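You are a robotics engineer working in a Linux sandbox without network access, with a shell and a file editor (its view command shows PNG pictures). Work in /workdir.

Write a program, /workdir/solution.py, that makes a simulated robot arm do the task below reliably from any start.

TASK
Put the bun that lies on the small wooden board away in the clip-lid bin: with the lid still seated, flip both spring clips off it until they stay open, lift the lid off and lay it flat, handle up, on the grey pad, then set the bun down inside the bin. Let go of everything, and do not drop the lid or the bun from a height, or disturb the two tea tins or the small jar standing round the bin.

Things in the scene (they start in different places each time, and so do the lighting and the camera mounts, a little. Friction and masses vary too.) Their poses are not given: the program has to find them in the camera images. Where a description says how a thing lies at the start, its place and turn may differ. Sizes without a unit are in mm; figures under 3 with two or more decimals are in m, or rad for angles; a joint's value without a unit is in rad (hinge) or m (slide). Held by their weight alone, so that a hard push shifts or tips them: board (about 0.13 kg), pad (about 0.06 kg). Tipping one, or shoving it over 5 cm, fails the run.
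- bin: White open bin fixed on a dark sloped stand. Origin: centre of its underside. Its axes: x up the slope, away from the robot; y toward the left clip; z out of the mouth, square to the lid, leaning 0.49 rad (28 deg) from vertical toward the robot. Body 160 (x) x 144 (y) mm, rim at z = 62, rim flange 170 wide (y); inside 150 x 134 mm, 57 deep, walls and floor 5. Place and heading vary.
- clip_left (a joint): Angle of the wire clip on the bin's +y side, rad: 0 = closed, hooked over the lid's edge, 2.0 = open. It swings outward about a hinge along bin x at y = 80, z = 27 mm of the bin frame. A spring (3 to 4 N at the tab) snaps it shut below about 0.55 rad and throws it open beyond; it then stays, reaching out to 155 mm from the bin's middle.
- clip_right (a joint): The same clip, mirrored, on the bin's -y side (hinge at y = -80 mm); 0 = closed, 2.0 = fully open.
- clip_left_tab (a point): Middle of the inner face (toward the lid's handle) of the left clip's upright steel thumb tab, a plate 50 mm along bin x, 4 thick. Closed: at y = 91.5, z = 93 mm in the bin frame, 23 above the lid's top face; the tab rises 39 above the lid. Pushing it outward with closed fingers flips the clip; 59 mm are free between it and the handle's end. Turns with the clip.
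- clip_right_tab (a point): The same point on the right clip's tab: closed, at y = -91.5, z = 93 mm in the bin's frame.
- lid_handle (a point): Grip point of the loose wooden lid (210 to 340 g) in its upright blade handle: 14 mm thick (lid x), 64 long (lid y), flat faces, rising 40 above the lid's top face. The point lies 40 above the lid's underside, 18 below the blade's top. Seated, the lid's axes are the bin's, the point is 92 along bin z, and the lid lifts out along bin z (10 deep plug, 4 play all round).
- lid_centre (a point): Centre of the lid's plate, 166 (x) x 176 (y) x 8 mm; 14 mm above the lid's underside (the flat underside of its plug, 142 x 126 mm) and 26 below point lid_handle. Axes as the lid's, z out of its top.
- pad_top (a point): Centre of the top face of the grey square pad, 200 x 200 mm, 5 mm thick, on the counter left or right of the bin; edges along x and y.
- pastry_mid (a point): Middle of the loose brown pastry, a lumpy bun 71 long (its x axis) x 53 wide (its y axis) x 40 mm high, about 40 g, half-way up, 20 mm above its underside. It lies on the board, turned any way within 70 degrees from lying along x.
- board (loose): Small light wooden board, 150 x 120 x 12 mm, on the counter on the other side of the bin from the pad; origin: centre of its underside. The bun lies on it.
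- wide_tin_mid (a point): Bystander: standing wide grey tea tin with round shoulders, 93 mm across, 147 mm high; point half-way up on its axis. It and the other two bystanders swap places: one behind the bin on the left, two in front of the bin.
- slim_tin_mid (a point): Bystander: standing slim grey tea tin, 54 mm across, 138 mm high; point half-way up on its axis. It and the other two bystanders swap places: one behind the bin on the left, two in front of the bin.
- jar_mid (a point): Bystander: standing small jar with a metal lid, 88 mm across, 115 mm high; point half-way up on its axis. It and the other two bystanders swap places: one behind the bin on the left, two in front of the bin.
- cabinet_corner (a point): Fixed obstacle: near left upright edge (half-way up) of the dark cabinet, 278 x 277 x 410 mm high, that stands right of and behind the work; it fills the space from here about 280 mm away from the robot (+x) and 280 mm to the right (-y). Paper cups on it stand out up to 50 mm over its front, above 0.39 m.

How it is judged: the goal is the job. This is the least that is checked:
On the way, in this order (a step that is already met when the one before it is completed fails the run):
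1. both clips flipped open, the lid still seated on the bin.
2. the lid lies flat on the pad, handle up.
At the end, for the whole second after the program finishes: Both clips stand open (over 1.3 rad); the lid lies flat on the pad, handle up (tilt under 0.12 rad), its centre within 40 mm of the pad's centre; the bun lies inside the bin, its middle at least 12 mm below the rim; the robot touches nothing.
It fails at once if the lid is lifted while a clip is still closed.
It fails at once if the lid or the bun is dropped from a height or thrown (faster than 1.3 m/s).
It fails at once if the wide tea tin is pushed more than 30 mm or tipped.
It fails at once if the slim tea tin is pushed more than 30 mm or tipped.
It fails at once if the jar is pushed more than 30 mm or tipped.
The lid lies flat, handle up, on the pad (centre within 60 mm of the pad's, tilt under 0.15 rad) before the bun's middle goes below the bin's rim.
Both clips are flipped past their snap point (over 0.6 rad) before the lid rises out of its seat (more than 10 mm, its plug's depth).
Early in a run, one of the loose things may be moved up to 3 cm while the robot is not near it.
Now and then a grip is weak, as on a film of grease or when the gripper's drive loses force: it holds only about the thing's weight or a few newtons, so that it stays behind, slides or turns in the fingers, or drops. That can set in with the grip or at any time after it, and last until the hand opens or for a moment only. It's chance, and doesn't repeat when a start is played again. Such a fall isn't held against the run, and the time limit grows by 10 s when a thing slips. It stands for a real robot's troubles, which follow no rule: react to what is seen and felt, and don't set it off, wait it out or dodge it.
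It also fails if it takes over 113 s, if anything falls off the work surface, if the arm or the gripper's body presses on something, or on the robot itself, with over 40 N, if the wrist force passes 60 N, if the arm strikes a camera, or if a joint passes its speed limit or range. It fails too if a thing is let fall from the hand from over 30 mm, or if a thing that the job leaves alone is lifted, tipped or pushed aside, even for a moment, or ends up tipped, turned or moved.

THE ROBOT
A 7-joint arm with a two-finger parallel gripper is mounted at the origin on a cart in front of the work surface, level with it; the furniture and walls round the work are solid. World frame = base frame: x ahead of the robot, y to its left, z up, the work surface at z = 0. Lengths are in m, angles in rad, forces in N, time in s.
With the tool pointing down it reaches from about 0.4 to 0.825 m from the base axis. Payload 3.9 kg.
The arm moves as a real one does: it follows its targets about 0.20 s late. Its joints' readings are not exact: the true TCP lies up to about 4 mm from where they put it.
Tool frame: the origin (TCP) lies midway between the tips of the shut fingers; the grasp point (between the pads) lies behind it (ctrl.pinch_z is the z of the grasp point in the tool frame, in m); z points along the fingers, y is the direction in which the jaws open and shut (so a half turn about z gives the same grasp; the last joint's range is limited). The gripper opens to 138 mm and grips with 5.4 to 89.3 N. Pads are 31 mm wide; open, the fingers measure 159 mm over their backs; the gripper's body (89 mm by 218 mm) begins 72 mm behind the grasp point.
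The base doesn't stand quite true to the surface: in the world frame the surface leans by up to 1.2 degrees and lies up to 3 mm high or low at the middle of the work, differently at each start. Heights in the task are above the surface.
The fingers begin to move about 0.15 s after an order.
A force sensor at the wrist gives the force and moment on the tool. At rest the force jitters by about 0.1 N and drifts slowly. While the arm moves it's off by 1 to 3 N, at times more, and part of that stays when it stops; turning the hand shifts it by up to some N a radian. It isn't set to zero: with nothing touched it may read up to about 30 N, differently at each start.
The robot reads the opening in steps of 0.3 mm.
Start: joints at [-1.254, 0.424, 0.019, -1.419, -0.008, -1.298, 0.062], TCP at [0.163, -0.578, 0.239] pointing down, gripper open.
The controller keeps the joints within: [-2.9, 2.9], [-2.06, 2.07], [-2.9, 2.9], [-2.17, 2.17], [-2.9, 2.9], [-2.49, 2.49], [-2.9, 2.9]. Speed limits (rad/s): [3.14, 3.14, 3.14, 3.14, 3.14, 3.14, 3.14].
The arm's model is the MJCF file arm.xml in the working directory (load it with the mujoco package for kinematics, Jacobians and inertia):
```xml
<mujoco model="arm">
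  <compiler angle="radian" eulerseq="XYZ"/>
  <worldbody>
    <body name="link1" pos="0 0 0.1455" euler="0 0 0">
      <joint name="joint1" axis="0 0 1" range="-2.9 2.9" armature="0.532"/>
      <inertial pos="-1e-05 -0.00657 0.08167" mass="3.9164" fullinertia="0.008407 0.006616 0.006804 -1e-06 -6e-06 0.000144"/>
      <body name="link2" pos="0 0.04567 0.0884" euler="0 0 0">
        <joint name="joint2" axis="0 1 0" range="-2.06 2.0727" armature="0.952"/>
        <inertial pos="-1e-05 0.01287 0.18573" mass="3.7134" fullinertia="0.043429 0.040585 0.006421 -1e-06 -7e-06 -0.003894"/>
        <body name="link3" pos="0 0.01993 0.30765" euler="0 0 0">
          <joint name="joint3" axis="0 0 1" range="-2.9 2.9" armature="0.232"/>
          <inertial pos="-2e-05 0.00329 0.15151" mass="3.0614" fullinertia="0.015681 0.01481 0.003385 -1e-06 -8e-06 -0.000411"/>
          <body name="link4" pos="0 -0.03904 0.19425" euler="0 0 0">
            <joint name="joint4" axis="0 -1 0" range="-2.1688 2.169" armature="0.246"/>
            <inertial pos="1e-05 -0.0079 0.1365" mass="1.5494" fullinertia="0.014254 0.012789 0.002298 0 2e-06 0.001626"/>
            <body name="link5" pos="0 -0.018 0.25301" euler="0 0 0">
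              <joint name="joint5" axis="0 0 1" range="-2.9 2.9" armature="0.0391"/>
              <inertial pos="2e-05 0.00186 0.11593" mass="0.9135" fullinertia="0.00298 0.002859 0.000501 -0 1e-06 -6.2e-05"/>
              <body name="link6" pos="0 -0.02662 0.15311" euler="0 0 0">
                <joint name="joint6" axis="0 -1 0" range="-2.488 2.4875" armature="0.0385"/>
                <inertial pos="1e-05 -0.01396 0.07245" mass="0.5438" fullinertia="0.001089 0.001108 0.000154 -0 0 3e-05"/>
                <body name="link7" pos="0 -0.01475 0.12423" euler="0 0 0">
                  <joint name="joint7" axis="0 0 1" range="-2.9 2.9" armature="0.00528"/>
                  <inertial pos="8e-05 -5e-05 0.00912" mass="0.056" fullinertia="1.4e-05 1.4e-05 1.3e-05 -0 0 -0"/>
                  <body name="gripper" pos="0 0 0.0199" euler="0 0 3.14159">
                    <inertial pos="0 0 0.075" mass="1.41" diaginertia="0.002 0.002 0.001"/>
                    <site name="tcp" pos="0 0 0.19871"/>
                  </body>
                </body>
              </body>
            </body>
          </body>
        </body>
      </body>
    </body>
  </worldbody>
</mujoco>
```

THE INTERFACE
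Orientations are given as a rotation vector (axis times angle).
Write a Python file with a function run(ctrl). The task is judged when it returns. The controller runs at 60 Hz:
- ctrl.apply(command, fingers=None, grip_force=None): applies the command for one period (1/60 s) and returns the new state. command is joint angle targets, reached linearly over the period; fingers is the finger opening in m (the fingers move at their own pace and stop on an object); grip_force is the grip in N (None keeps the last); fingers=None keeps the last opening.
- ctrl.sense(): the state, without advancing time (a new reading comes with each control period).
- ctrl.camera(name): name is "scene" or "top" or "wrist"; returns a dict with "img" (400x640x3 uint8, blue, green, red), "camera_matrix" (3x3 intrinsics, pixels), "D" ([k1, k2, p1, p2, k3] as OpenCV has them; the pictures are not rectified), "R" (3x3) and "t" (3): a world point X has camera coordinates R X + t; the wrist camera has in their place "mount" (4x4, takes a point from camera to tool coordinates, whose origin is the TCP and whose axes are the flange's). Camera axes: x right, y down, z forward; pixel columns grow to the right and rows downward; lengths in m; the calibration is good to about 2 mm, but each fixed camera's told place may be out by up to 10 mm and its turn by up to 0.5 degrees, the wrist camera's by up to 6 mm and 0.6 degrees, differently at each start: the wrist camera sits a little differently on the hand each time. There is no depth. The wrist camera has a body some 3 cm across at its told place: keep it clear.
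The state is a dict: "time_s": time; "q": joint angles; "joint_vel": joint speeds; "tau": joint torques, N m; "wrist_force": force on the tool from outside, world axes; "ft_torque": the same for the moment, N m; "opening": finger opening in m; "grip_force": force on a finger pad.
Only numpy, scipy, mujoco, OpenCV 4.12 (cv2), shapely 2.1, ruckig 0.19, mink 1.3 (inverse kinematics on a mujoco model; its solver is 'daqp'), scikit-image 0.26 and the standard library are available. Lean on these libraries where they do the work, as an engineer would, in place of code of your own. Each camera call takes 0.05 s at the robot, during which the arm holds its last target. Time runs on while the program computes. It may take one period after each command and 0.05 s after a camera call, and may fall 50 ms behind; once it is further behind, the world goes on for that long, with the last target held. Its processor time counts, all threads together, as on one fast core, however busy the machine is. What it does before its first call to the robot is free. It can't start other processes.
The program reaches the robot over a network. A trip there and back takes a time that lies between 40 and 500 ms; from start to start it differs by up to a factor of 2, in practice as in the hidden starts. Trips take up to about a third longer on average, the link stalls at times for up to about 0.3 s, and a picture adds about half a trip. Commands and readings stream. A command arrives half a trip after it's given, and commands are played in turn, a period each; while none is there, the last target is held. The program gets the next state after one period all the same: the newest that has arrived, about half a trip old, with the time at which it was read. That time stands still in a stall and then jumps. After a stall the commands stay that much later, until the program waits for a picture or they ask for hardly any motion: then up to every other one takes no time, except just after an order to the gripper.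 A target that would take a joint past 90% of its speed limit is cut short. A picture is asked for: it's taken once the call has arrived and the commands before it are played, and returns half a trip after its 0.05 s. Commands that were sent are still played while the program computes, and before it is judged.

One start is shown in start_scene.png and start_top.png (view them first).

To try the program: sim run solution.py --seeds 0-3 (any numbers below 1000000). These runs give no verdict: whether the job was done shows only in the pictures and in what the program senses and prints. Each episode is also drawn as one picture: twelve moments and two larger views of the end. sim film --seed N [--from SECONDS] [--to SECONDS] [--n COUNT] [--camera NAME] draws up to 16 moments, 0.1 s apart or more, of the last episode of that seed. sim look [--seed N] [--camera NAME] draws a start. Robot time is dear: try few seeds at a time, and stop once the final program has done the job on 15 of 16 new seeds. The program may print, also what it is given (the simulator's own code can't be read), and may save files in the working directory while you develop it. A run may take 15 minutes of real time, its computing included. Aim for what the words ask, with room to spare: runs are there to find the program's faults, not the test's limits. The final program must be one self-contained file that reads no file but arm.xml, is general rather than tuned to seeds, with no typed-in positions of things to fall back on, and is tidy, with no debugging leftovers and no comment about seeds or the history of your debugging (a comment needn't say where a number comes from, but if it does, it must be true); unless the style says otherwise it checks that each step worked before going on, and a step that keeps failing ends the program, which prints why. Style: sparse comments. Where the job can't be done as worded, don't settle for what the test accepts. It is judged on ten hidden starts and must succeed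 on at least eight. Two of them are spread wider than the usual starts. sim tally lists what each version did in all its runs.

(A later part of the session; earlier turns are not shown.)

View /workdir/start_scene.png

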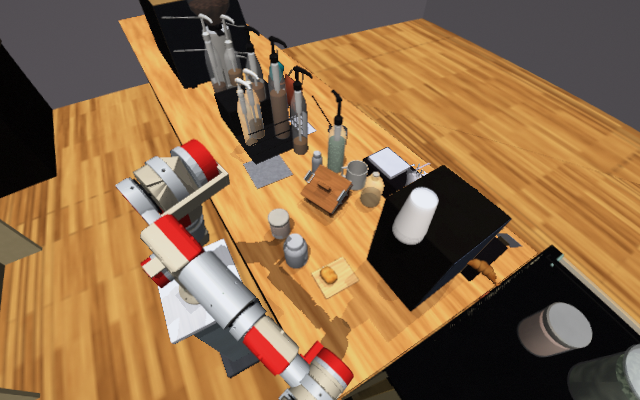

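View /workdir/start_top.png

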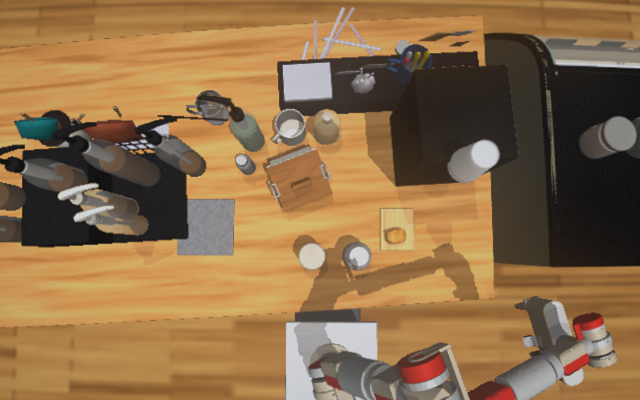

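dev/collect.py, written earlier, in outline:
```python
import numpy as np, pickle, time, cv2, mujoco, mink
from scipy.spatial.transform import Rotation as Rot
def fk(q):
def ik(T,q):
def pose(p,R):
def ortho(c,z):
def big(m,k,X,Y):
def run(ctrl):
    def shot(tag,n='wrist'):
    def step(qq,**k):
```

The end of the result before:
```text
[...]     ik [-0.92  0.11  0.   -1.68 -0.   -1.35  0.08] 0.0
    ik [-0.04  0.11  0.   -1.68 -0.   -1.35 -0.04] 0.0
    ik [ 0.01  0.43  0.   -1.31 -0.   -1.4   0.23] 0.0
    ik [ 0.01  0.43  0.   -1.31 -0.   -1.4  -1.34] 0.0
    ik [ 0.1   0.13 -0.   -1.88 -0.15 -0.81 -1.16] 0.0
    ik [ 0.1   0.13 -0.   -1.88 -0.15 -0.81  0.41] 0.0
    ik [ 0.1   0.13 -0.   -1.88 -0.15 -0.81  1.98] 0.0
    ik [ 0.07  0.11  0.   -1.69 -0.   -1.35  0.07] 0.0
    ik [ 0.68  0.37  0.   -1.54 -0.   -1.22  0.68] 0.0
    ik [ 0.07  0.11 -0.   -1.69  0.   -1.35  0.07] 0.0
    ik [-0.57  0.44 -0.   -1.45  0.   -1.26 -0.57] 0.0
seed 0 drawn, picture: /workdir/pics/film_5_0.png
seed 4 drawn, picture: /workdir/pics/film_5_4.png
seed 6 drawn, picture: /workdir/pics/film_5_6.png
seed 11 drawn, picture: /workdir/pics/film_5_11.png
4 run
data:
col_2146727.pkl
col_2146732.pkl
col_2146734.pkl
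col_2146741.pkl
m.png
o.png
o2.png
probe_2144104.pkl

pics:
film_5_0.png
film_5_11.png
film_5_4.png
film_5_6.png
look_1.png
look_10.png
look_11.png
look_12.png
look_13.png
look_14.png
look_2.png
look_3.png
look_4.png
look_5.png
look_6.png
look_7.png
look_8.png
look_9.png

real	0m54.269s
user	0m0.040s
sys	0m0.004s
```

```bash
cd /workdir; python -c "
import cv2,numpy as np,pickle,glob
for k,f in enumerate(sorted(glob.glob('data/col_*'))):
    v,l=pickle.load(open(f,'rb'))
    im=[x[2]['img'] for x in v[1:]]
    cv2.imwrite(f'data/m{k}.png',np.vstack([np.hstack(im[i:i+3]) for i in range(0,12,3)]))
"
```

View /workdir/data/m0.png

View /workdir/pics/film_5_0.png

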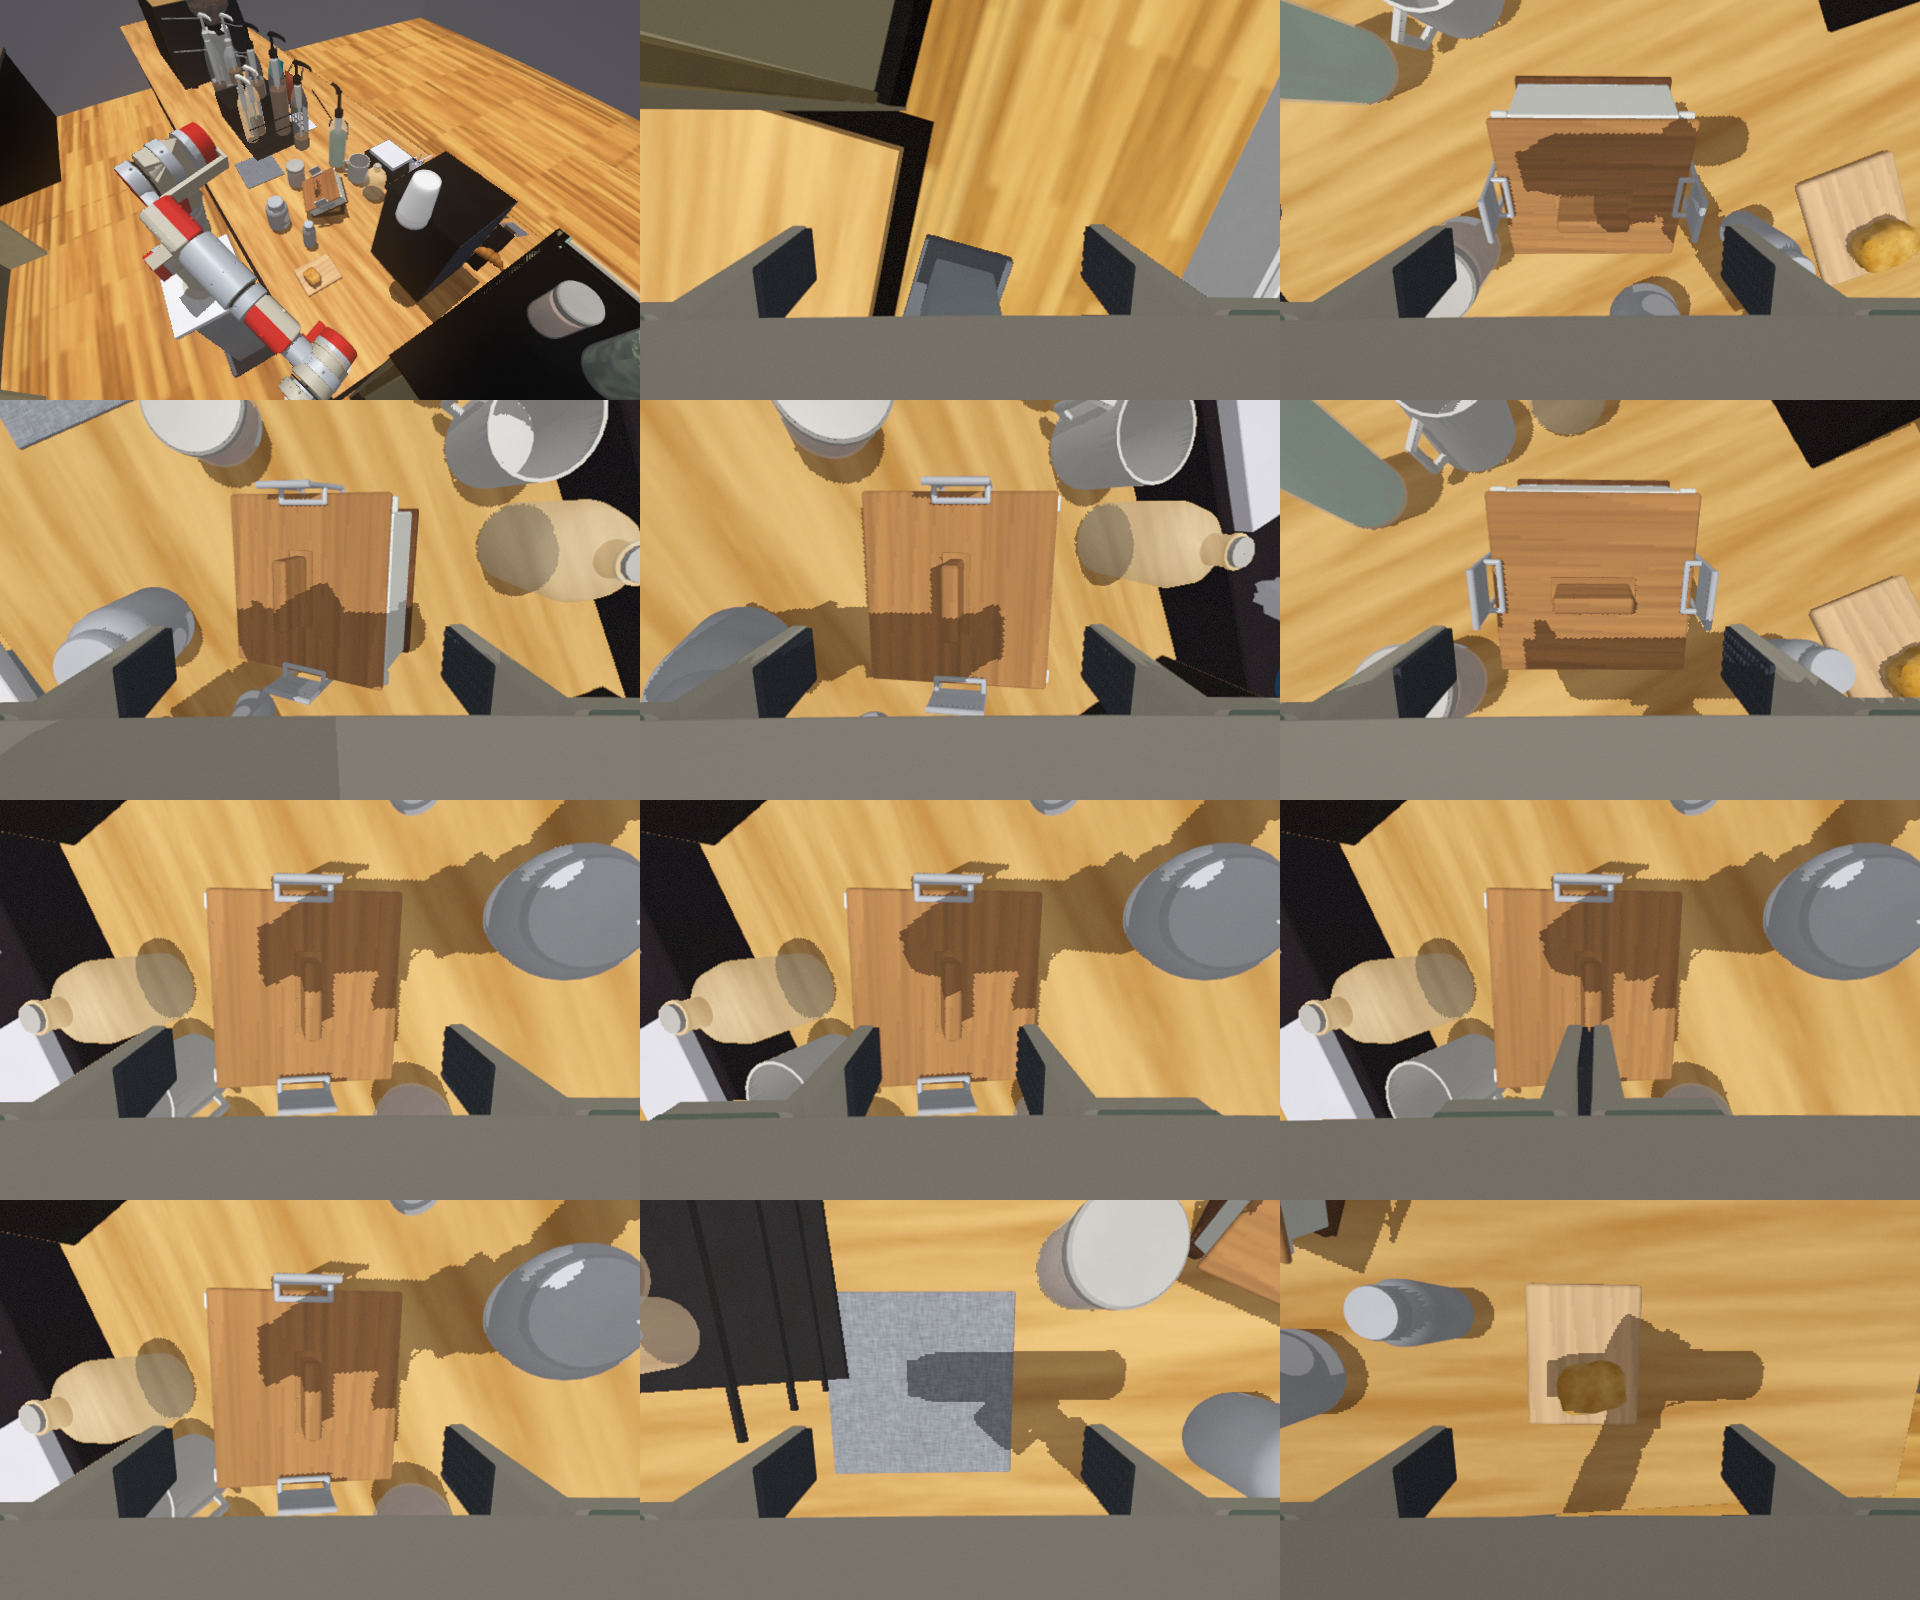

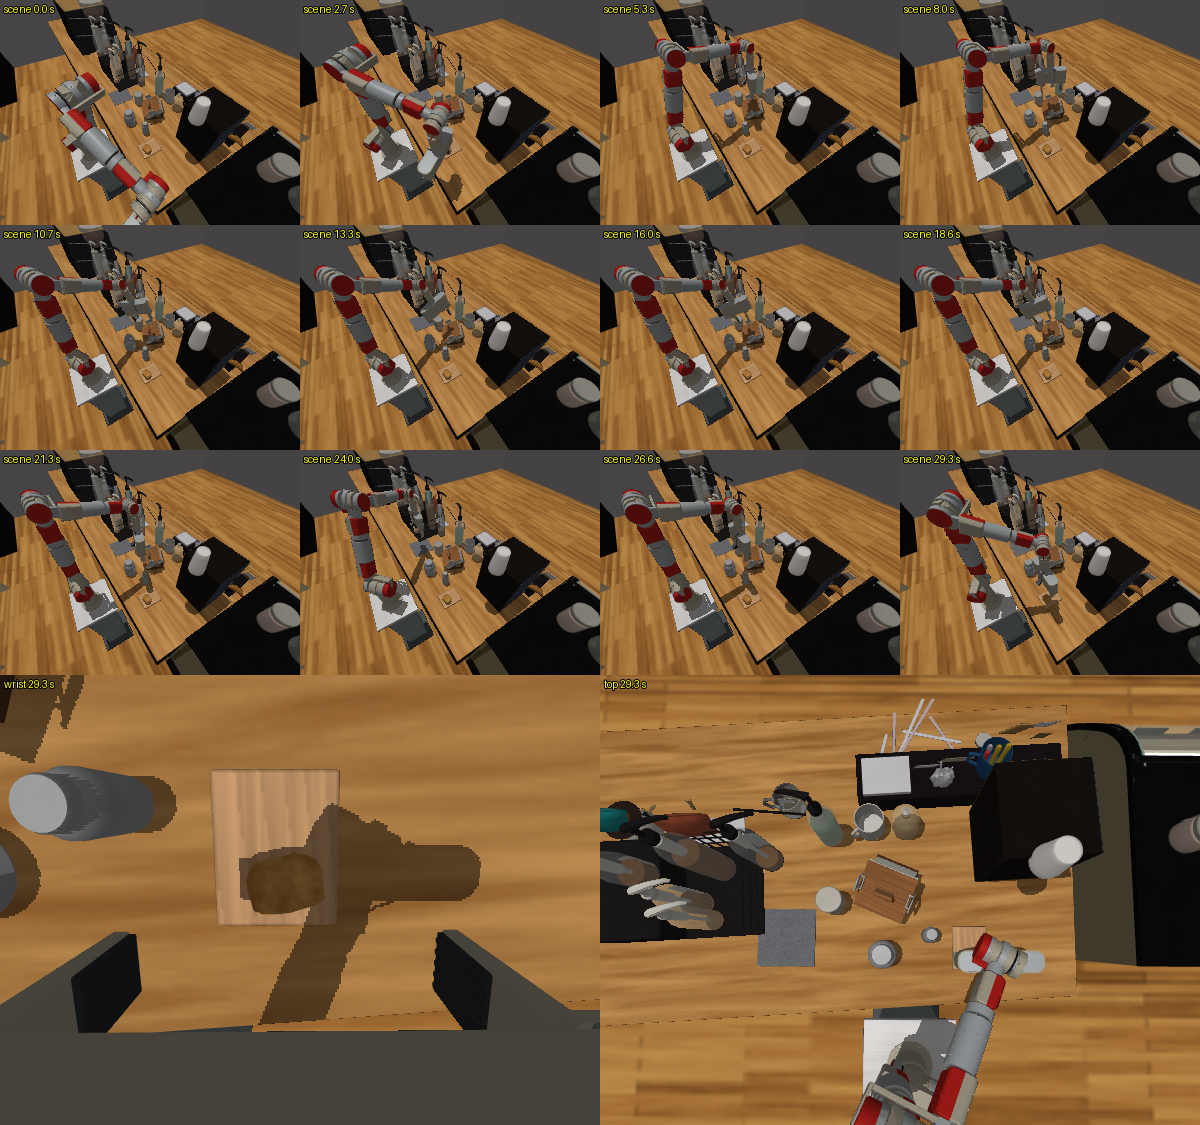

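View /workdir/data/m1.png

```bash
cd /workdir; cat > dev/a1.py <<'E'
import cv2,numpy as np,pickle,glob,sys
sys.path.insert(0,'dev'); from collect import fk
np.set_printoptions(precision=4,suppress=True,linewidth=170)
rows=[]
for k,f in enumerate(sorted(glob.glob('data/col_*'))):
    v,l=pickle.load(open(f,'rb'))
    print(f,v[2][2]['mount'][:3],v[2][2]['camera_matrix'][:2],v[2][2]['D'])
    for t,n,c,s,q in v[3:]: print(t,round(s['time_s'],2),(s['q']-q)*1e3,(fk(s['q'])-fk(q))[:3,3]*1e3,s['opening'],s['wrist_force'],round(s['grip_force'],1))
    r=[]
    for t,n,c,s,q in v:
        if t=='v2': r+=[c['img'][205:325,95:195],c['img'][205:325,420:520]]
        if t=='f0': r+=[c['img'][205:325,255:355]]
        if t=='pad': r+=[c['img'][205:325,420:520]]
    rows.append(np.hstack(r))
    if k==0:
        for q,s in l[55:130:3]: print(round(s['time_s'],3),q[:2],s['q'][:2],s['joint_vel'][:2])
        print([(round(s['time_s'],2),round(s['opening'],4)) for q,s in l if .001<s['opening']<.137][::4])
cv2.imwrite('data/m.png',cv2.resize(np.vstack(rows),None,fx=4,fy=4,interpolation=cv2.INTER_NEAREST))
E
python dev/a1.py
```

View /workdir/data/m.png

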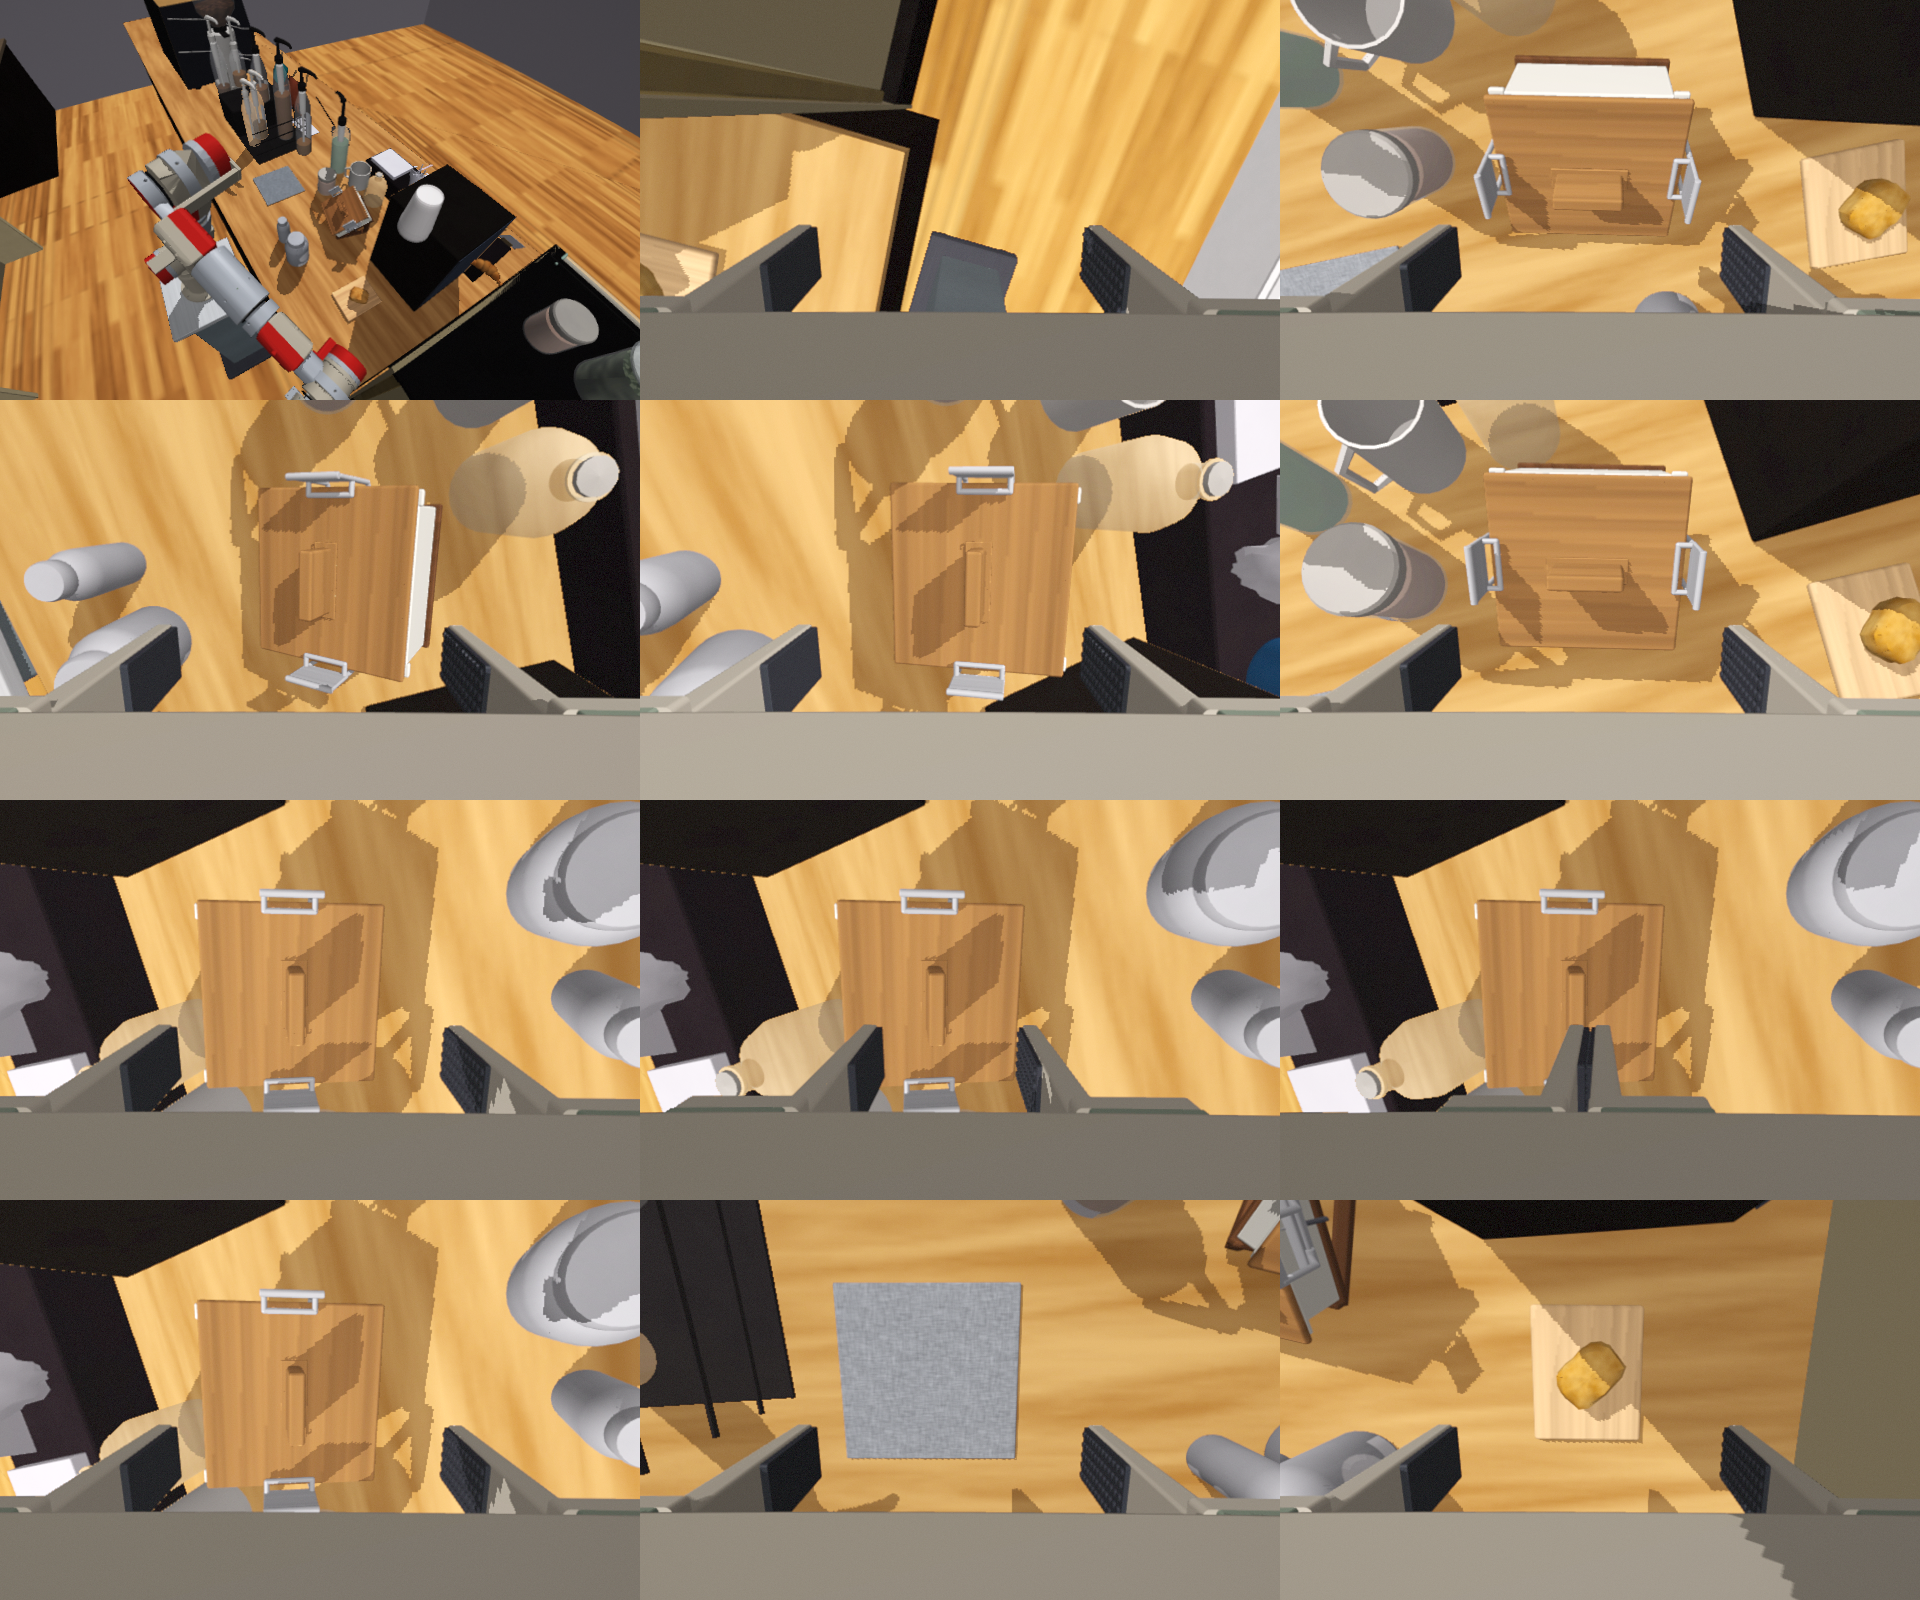

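```text
data/col_2146727.pkl [[-0.0004 -0.9737 -0.2278  0.0676]
 [ 1.     -0.0003 -0.0006  0.0083]
 [ 0.0005 -0.2278  0.9737 -0.1795]] [[362.423    0.     320.2359]
 [  0.     362.423  196.4748]] [0.0242 0.     0.     0.     0.    ]
v0 5.83 [-0.3723 -0.3286  0.6761 -0.5801 -0.5174 -0.0708  0.9391] [-0.2166 -0.0815 -0.0416] 0.13754 [  4.6575   9.1793 -17.5302] 0.0
v1 8.09 [ 0.0172  0.0113  0.0073 -0.0175 -0.0102 -0.084  -1.0805] [-0.0357  0.0036 -0.0135] 0.13754 [  4.7855   8.8598 -17.5048] 0.0
v2 9.83 [-0.2097  0.1627 -1.5643  0.3728  0.189  -0.4399  1.3321] [ 0.1128 -0.9427  0.0745] 0.13754 [  4.6836   8.3467 -17.4483] 0.0
v3 12.11 [-0.0584 -0.0129 -0.0233  0.0804  0.0517  0.4208 -0.0587] [0.1511 0.0638 0.0664] 0.13754 [  5.0499   9.2797 -17.5475] 0.0
v4 14.39 [ 0.3851 -0.009  -0.03    0.0425 -0.4147  0.3749 -0.0199] [0.1424 0.1853 0.096 ] 0.13754 [  5.2079   9.4112 -17.3179] 0.0
f0.07 16.08 [ 0.3877 -0.0112 -0.0352  0.0416 -0.4131  0.3735  0.0041] [0.1413 0.1837 0.0967] 0.06993999999999999 [  5.2559   9.1521 -17.3513] 0.0
f0 17.76 [ 0.386  -0.0086 -0.0312  0.0392 -0.4142  0.37    0.0062] [0.1395 0.1836 0.094 ] 0.00052 [  5.1957   9.2604 -17.2803] 0.0
f0.138 19.49 [ 0.3854 -0.0114 -0.0263  0.04   -0.4166  0.3747  0.0074] [0.1413 0.1866 0.0963] 0.13754 [  5.3723   9.1046 -17.3363] 0.0
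pad 24.4 [-0.2018 -0.03    0.1136  0.0137  0.1207  0.7712  0.6778] [0.2038 0.183  0.0138] 0.13754 [  4.6808   9.0764 -17.5188] 0.0
bun 27.88 [ 0.7246 -0.033   4.8728  0.5169  0.4902  1.9259 -1.4592] [2.3972 1.6631 0.131 ] 0.13754 [  4.4081   9.0605 -17.6141] 0.0
1.942 [-0.9167  0.115 ] [-0.9472  0.1515] [ 0.2927 -0.2926]
1.983 [-0.9167  0.115 ] [-0.9368  0.1411] [ 0.21   -0.2095]
2.042 [-0.9167  0.115 ] [-0.9275  0.1316] [ 0.116  -0.1247]
2.083 [-0.9167  0.115 ] [-0.9236  0.1272] [ 0.0732 -0.0888]
2.117 [-0.9167  0.115 ] [-0.9215  0.1247] [ 0.0504 -0.0665]
2.192 [-0.9167  0.115 ] [-0.9191  0.121 ] [ 0.0204 -0.037 ]
2.217 [-0.9167  0.115 ] [-0.9186  0.1201] [ 0.0144 -0.0316]
2.267 [-0.9167  0.115 ] [-0.9181  0.1189] [ 0.0076 -0.0219]
2.333 [-0.9162  0.115 ] [-0.9178  0.1176] [ 0.0021 -0.0151]
2.383 [-0.9126  0.1149] [-0.9177  0.117 ] [ 0.0014 -0.0118]
2.433 [-0.9037  0.1149] [-0.9176  0.1165] [ 0.0011 -0.0096]
2.483 [-0.8878  0.1148] [-0.9175  0.1161] [ 0.0013 -0.0068]
2.5 [-0.864   0.1147] [-0.9175  0.116 ] [ 0.0011 -0.0057]
2.592 [-0.8319  0.1146] [-0.9173  0.1155] [ 0.0022 -0.0038]
2.617 [-0.7917  0.1144] [-0.9172  0.1154] [ 0.0045 -0.0032]
2.667 [-0.7439  0.1142] [-0.9167  0.1153] [ 0.0179 -0.0024]
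2.733 [-0.6894  0.1139] [-0.9147  0.1152] [ 0.0417 -0.0026]
2.75 [-0.6296  0.1136] [-0.9139  0.1151] [ 0.0488 -0.0022]
2.8 [-0.5658  0.1133] [-0.911  0.115] [ 0.0672 -0.0017]
2.9 [-0.4997  0.113 ] [-0.8853  0.1148] [ 0.3844 -0.0004]
2.95 [-0.433   0.1127] [-0.8615  0.1146] [ 0.5578 -0.001 ]
2.967 [-0.3675  0.1124] [-0.8517  0.1147] [0.6212 0.0079]
3.017 [-0.3048  0.1121] [-0.8171  0.1148] [0.7459 0.0022]
3.092 [-0.2466  0.1118] [-0.7543  0.1147] [0.9197 0.0043]
3.142 [-0.1942  0.1116] [-0.7046  0.1148] [1.0756 0.0005]
[(14.78, 0.1365), (14.84, 0.1266), (14.92, 0.1082), (14.98, 0.0902), (15.04, 0.0767), (15.12, 0.0715), (15.18, 0.0705), (15.24, 0.0702), (15.29, 0.0699), (15.36, 0.0699), (15.43, 0.0699), (15.52, 0.0699), (15.58, 0.0699), (15.63, 0.0699), (15.72, 0.0699), (16.14, 0.0699), (16.21, 0.0699), (16.26, 0.0699), (16.32, 0.0699), (16.4, 0.0699), (16.4, 0.0699), (16.53, 0.0551), (16.57, 0.0447), (16.67, 0.0205), (16.73, 0.0068), (16.8, 0.0013), (18.21, 0.0049), (18.23, 0.0081), (18.34, 0.0364), (18.38, 0.0455), (18.47, 0.0702), (18.52, 0.0861), (18.6, 0.1066), (18.67, 0.1245), (18.73, 0.1344)]
data/col_2146732.pkl [[-0.0004 -0.9737 -0.2278  0.0676]
 [ 1.     -0.0003 -0.0006  0.0084]
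 [ 0.0005 -0.2278  0.9737 -0.1795]] [[362.423    0.     320.2359]
 [  0.     362.423  196.4748]] [0.0242 0.     0.     0.     0.    ]
v0 6.22 [-1.3574 -0.2297  0.7418 -0.2942  0.3298 -0.0576  1.0952] [-0.1284 -0.3197 -0.0216] 0.13754 [-7.4025  4.8172 -5.329 ] 0.0
v1 8.62 [ 0.1757 -0.0124  0.1602 -0.0749  0.3669 -0.0959 -1.0318] [-0.0498  0.3162 -0.0439] 0.13754 [-7.5244  4.5912 -5.2657] 0.0
v2 10.53 [-2.5501  0.139  -0.5614  0.3343 -0.0727 -0.462   0.2225] [-0.0604 -1.7424  0.0503] 0.13754 [-7.233   5.3592 -5.6158] 0.0
v3 12.97 [ 0.1364 -0.0138 -0.5868  0.0074 -0.1318 -0.0128  1.033 ] [-0.0373 -0.2796  0.029 ] 0.13754 [-7.2824  4.6289 -5.551 ] 0.0
v4 15.4 [ 0.1303 -0.0046  0.3608 -0.0127 -0.149  -0.0594 -0.0077] [ 0.0133  0.2307 -0.0056] 0.13754 [-7.6121  4.5192 -5.5289] 0.0
f0.07 17.19 [ 0.1422 -0.0137  0.3775  0.0066 -0.1415 -0.0379 -0.0028] [0.0304 0.2506 0.0102] 0.06993999999999999 [-7.5039  4.4986 -5.5589] 0.0
f0 19.07 [ 0.1375 -0.0087  0.3744  0.0089 -0.1391 -0.044   0.0019] [0.0292 0.2466 0.0078] 0.00052 [-7.5417  4.6221 -5.5849] 0.0
f0.138 20.86 [ 0.1416 -0.0139  0.3762  0.0046 -0.1432 -0.0386 -0.0002] [0.0292 0.249  0.0094] 0.13754 [-7.4426  4.6179 -5.69  ] 0.0
pad 25.0 [-8.2054 -0.1678 -1.3657 -0.026  -0.785  -0.3102  0.7814] [ 3.1203 -4.6951  0.1649] 0.13754 [-7.7517  3.9239 -5.3887] 0.0
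bun 28.62 [-6.264  -0.071   2.1977 -0.2685 -0.1227  0.5547  0.2728] [-1.3491 -2.2125 -0.1477] 0.13754 [-8.6207  4.0787 -5.8333] 0.0
data/col_2146734.pkl [[-0.0004 -0.9737 -0.2278  0.0676]
 [ 1.     -0.0003 -0.0006  0.0083]
 [ 0.0005 -0.2278  0.9737 -0.1795]] [[362.423    0.     320.2359]
 [  0.     362.423  196.4748]] [0.0242 0.     0.     0.     0.    ]
v0 5.78 [ 4.0429 -0.3097 -0.1275 -0.3937 -0.1017  0.0413  0.8435] [0.0339 2.2793 0.0342] 0.13754 [-10.7593  -1.1238  -3.2843] 0.0
v1 8.04 [-0.1315  0.013  -0.1206 -0.0177 -0.0485  0.0076 -1.0495] [-0.0248 -0.1567 -0.0083] 0.13754 [-10.3788  -0.5618  -3.7304] 0.0
v2 9.95 [-0.1752  0.0977 -0.3615  0.276   0.1505 -0.3611  0.1118] [-0.0305 -0.264   0.0367] 0.13754 [-10.1917  -0.9664  -3.3871] 0.0
v3 12.21 [ 0.219  -0.009  -0.3536  0.0066 -0.0086 -0.027   0.7832] [-0.0326 -0.0757  0.0105] 0.13754 [-10.5723  -0.8182  -3.4211] 0.0
v4 14.49 [ 0.2265 -0.008  -0.349   0.0081 -0.0168 -0.0465 -0.0004] [-0.0369 -0.0725  0.0093] 0.13754 [-10.9498  -0.639   -3.4075] 0.0
f0.07 16.22 [ 0.0838 -0.0135  0.6154  0.0141 -0.0189  0.4604 -0.0343] [0.2188 0.4003 0.0543] 0.06993999999999999 [-10.9262  -0.7194  -3.4296] 0.0
f0 17.88 [ 0.0815 -0.0085  0.6124  0.0128 -0.0193  0.4493 -0.0319] [0.2143 0.3966 0.05  ] 0.00052 [-10.9681  -0.6691  -3.4014] 0.0
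f0.138 19.59 [ 0.081  -0.0067  0.6078  0.0102 -0.0197  0.4526 -0.0271] [0.2137 0.3939 0.0483] 0.13754 [-10.8145  -0.6569  -3.4643] 0.0
pad 23.62 [-0.5214 -0.1154  0.1938  0.6153  0.1854 -0.1135  0.5295] [0.282  0.0644 0.2784] 0.13754 [-10.6536  -1.0632  -3.4939] 0.0
bun 27.18 [ 1.3119 -0.1455  1.7522 -0.3352  0.2351  1.2417 -0.4291] [ 1.4943  1.0078 -0.1167] 0.13754 [-10.8502  -0.0859  -3.711 ] 0.0
data/col_2146741.pkl [[-0.0004 -0.9737 -0.2278  0.0676]
 [ 1.     -0.0003 -0.0006  0.0083]
 [ 0.0005 -0.2278  0.9737 -0.1795]] [[362.423    0.     320.2359]
 [  0.     362.423  196.4748]] [0.0242 0.     0.     0.     0.    ]
v0 6.24 [ 0.1453 -0.1909 -0.3498 -0.2843  0.138   0.1821  0.6495] [-0.0787 -0.0715  0.008 ] 0.13754 [-5.147  13.0864  1.6722] 0.0
v1 8.58 [ 0.1177  0.0069 -0.3899 -0.0067 -0.3943 -0.0143 -0.6937] [ 0.0243 -0.2709  0.0243] 0.13754 [-5.1833 12.2579  1.6272] 0.0
v2 10.48 [-0.0889  0.1826  0.0579  0.4055  0.0318 -0.4809  0.1785] [ 0.0516 -0.0133  0.0442] 0.13754 [-5.1081 12.4115  1.6088] 0.0
v3 12.92 [ 0.0037 -0.013   0.0676  0.0059 -0.0238 -0.017   0.6495] [-0.0028  0.0321  0.0088] 0.13754 [-5.032  12.4044  1.639 ] 0.0
v4 15.3 [ 0.0004 -0.01    0.0703  0.0007 -0.0285 -0.0433 -0.0198] [-0.0121  0.0262  0.0023] 0.13754 [-4.7174 12.7846  1.7603] 0.0
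f0.07 17.05 [-0.0014 -0.0137  0.0638  0.0064 -0.0283 -0.0397  0.0042] [-0.008   0.0231  0.0075] 0.06993999999999999 [-4.6035 12.7764  1.7902] 0.0
f0 18.91 [ 0.0024 -0.0048  0.0632  0.0038 -0.0299 -0.0382  0.0018] [-0.0088  0.0243  0.0018] 0.00052 [-4.6077 12.784   1.6812] 0.0
f0.138 20.77 [-0.0013 -0.0115  0.0654  0.0031 -0.0325 -0.0355  0.0009] [-0.0079  0.0233  0.0055] 0.13754 [-4.4223 12.8014  1.787 ] 0.0
pad 24.83 [-4.3554 -0.1362  4.3817  0.1237  0.3616 -0.1653 -0.7829] [ 0.2656 -0.0717 -0.0191] 0.13754 [-5.5093 12.6288  1.4395] 0.0
bun 28.4 [-0.3566 -0.0653  0.0248 -0.1955 -0.3014  1.3802 -0.0436] [ 0.4735  0.0647 -0.0257] 0.13754 [-5.0151 12.793   1.6738] 0.0
```

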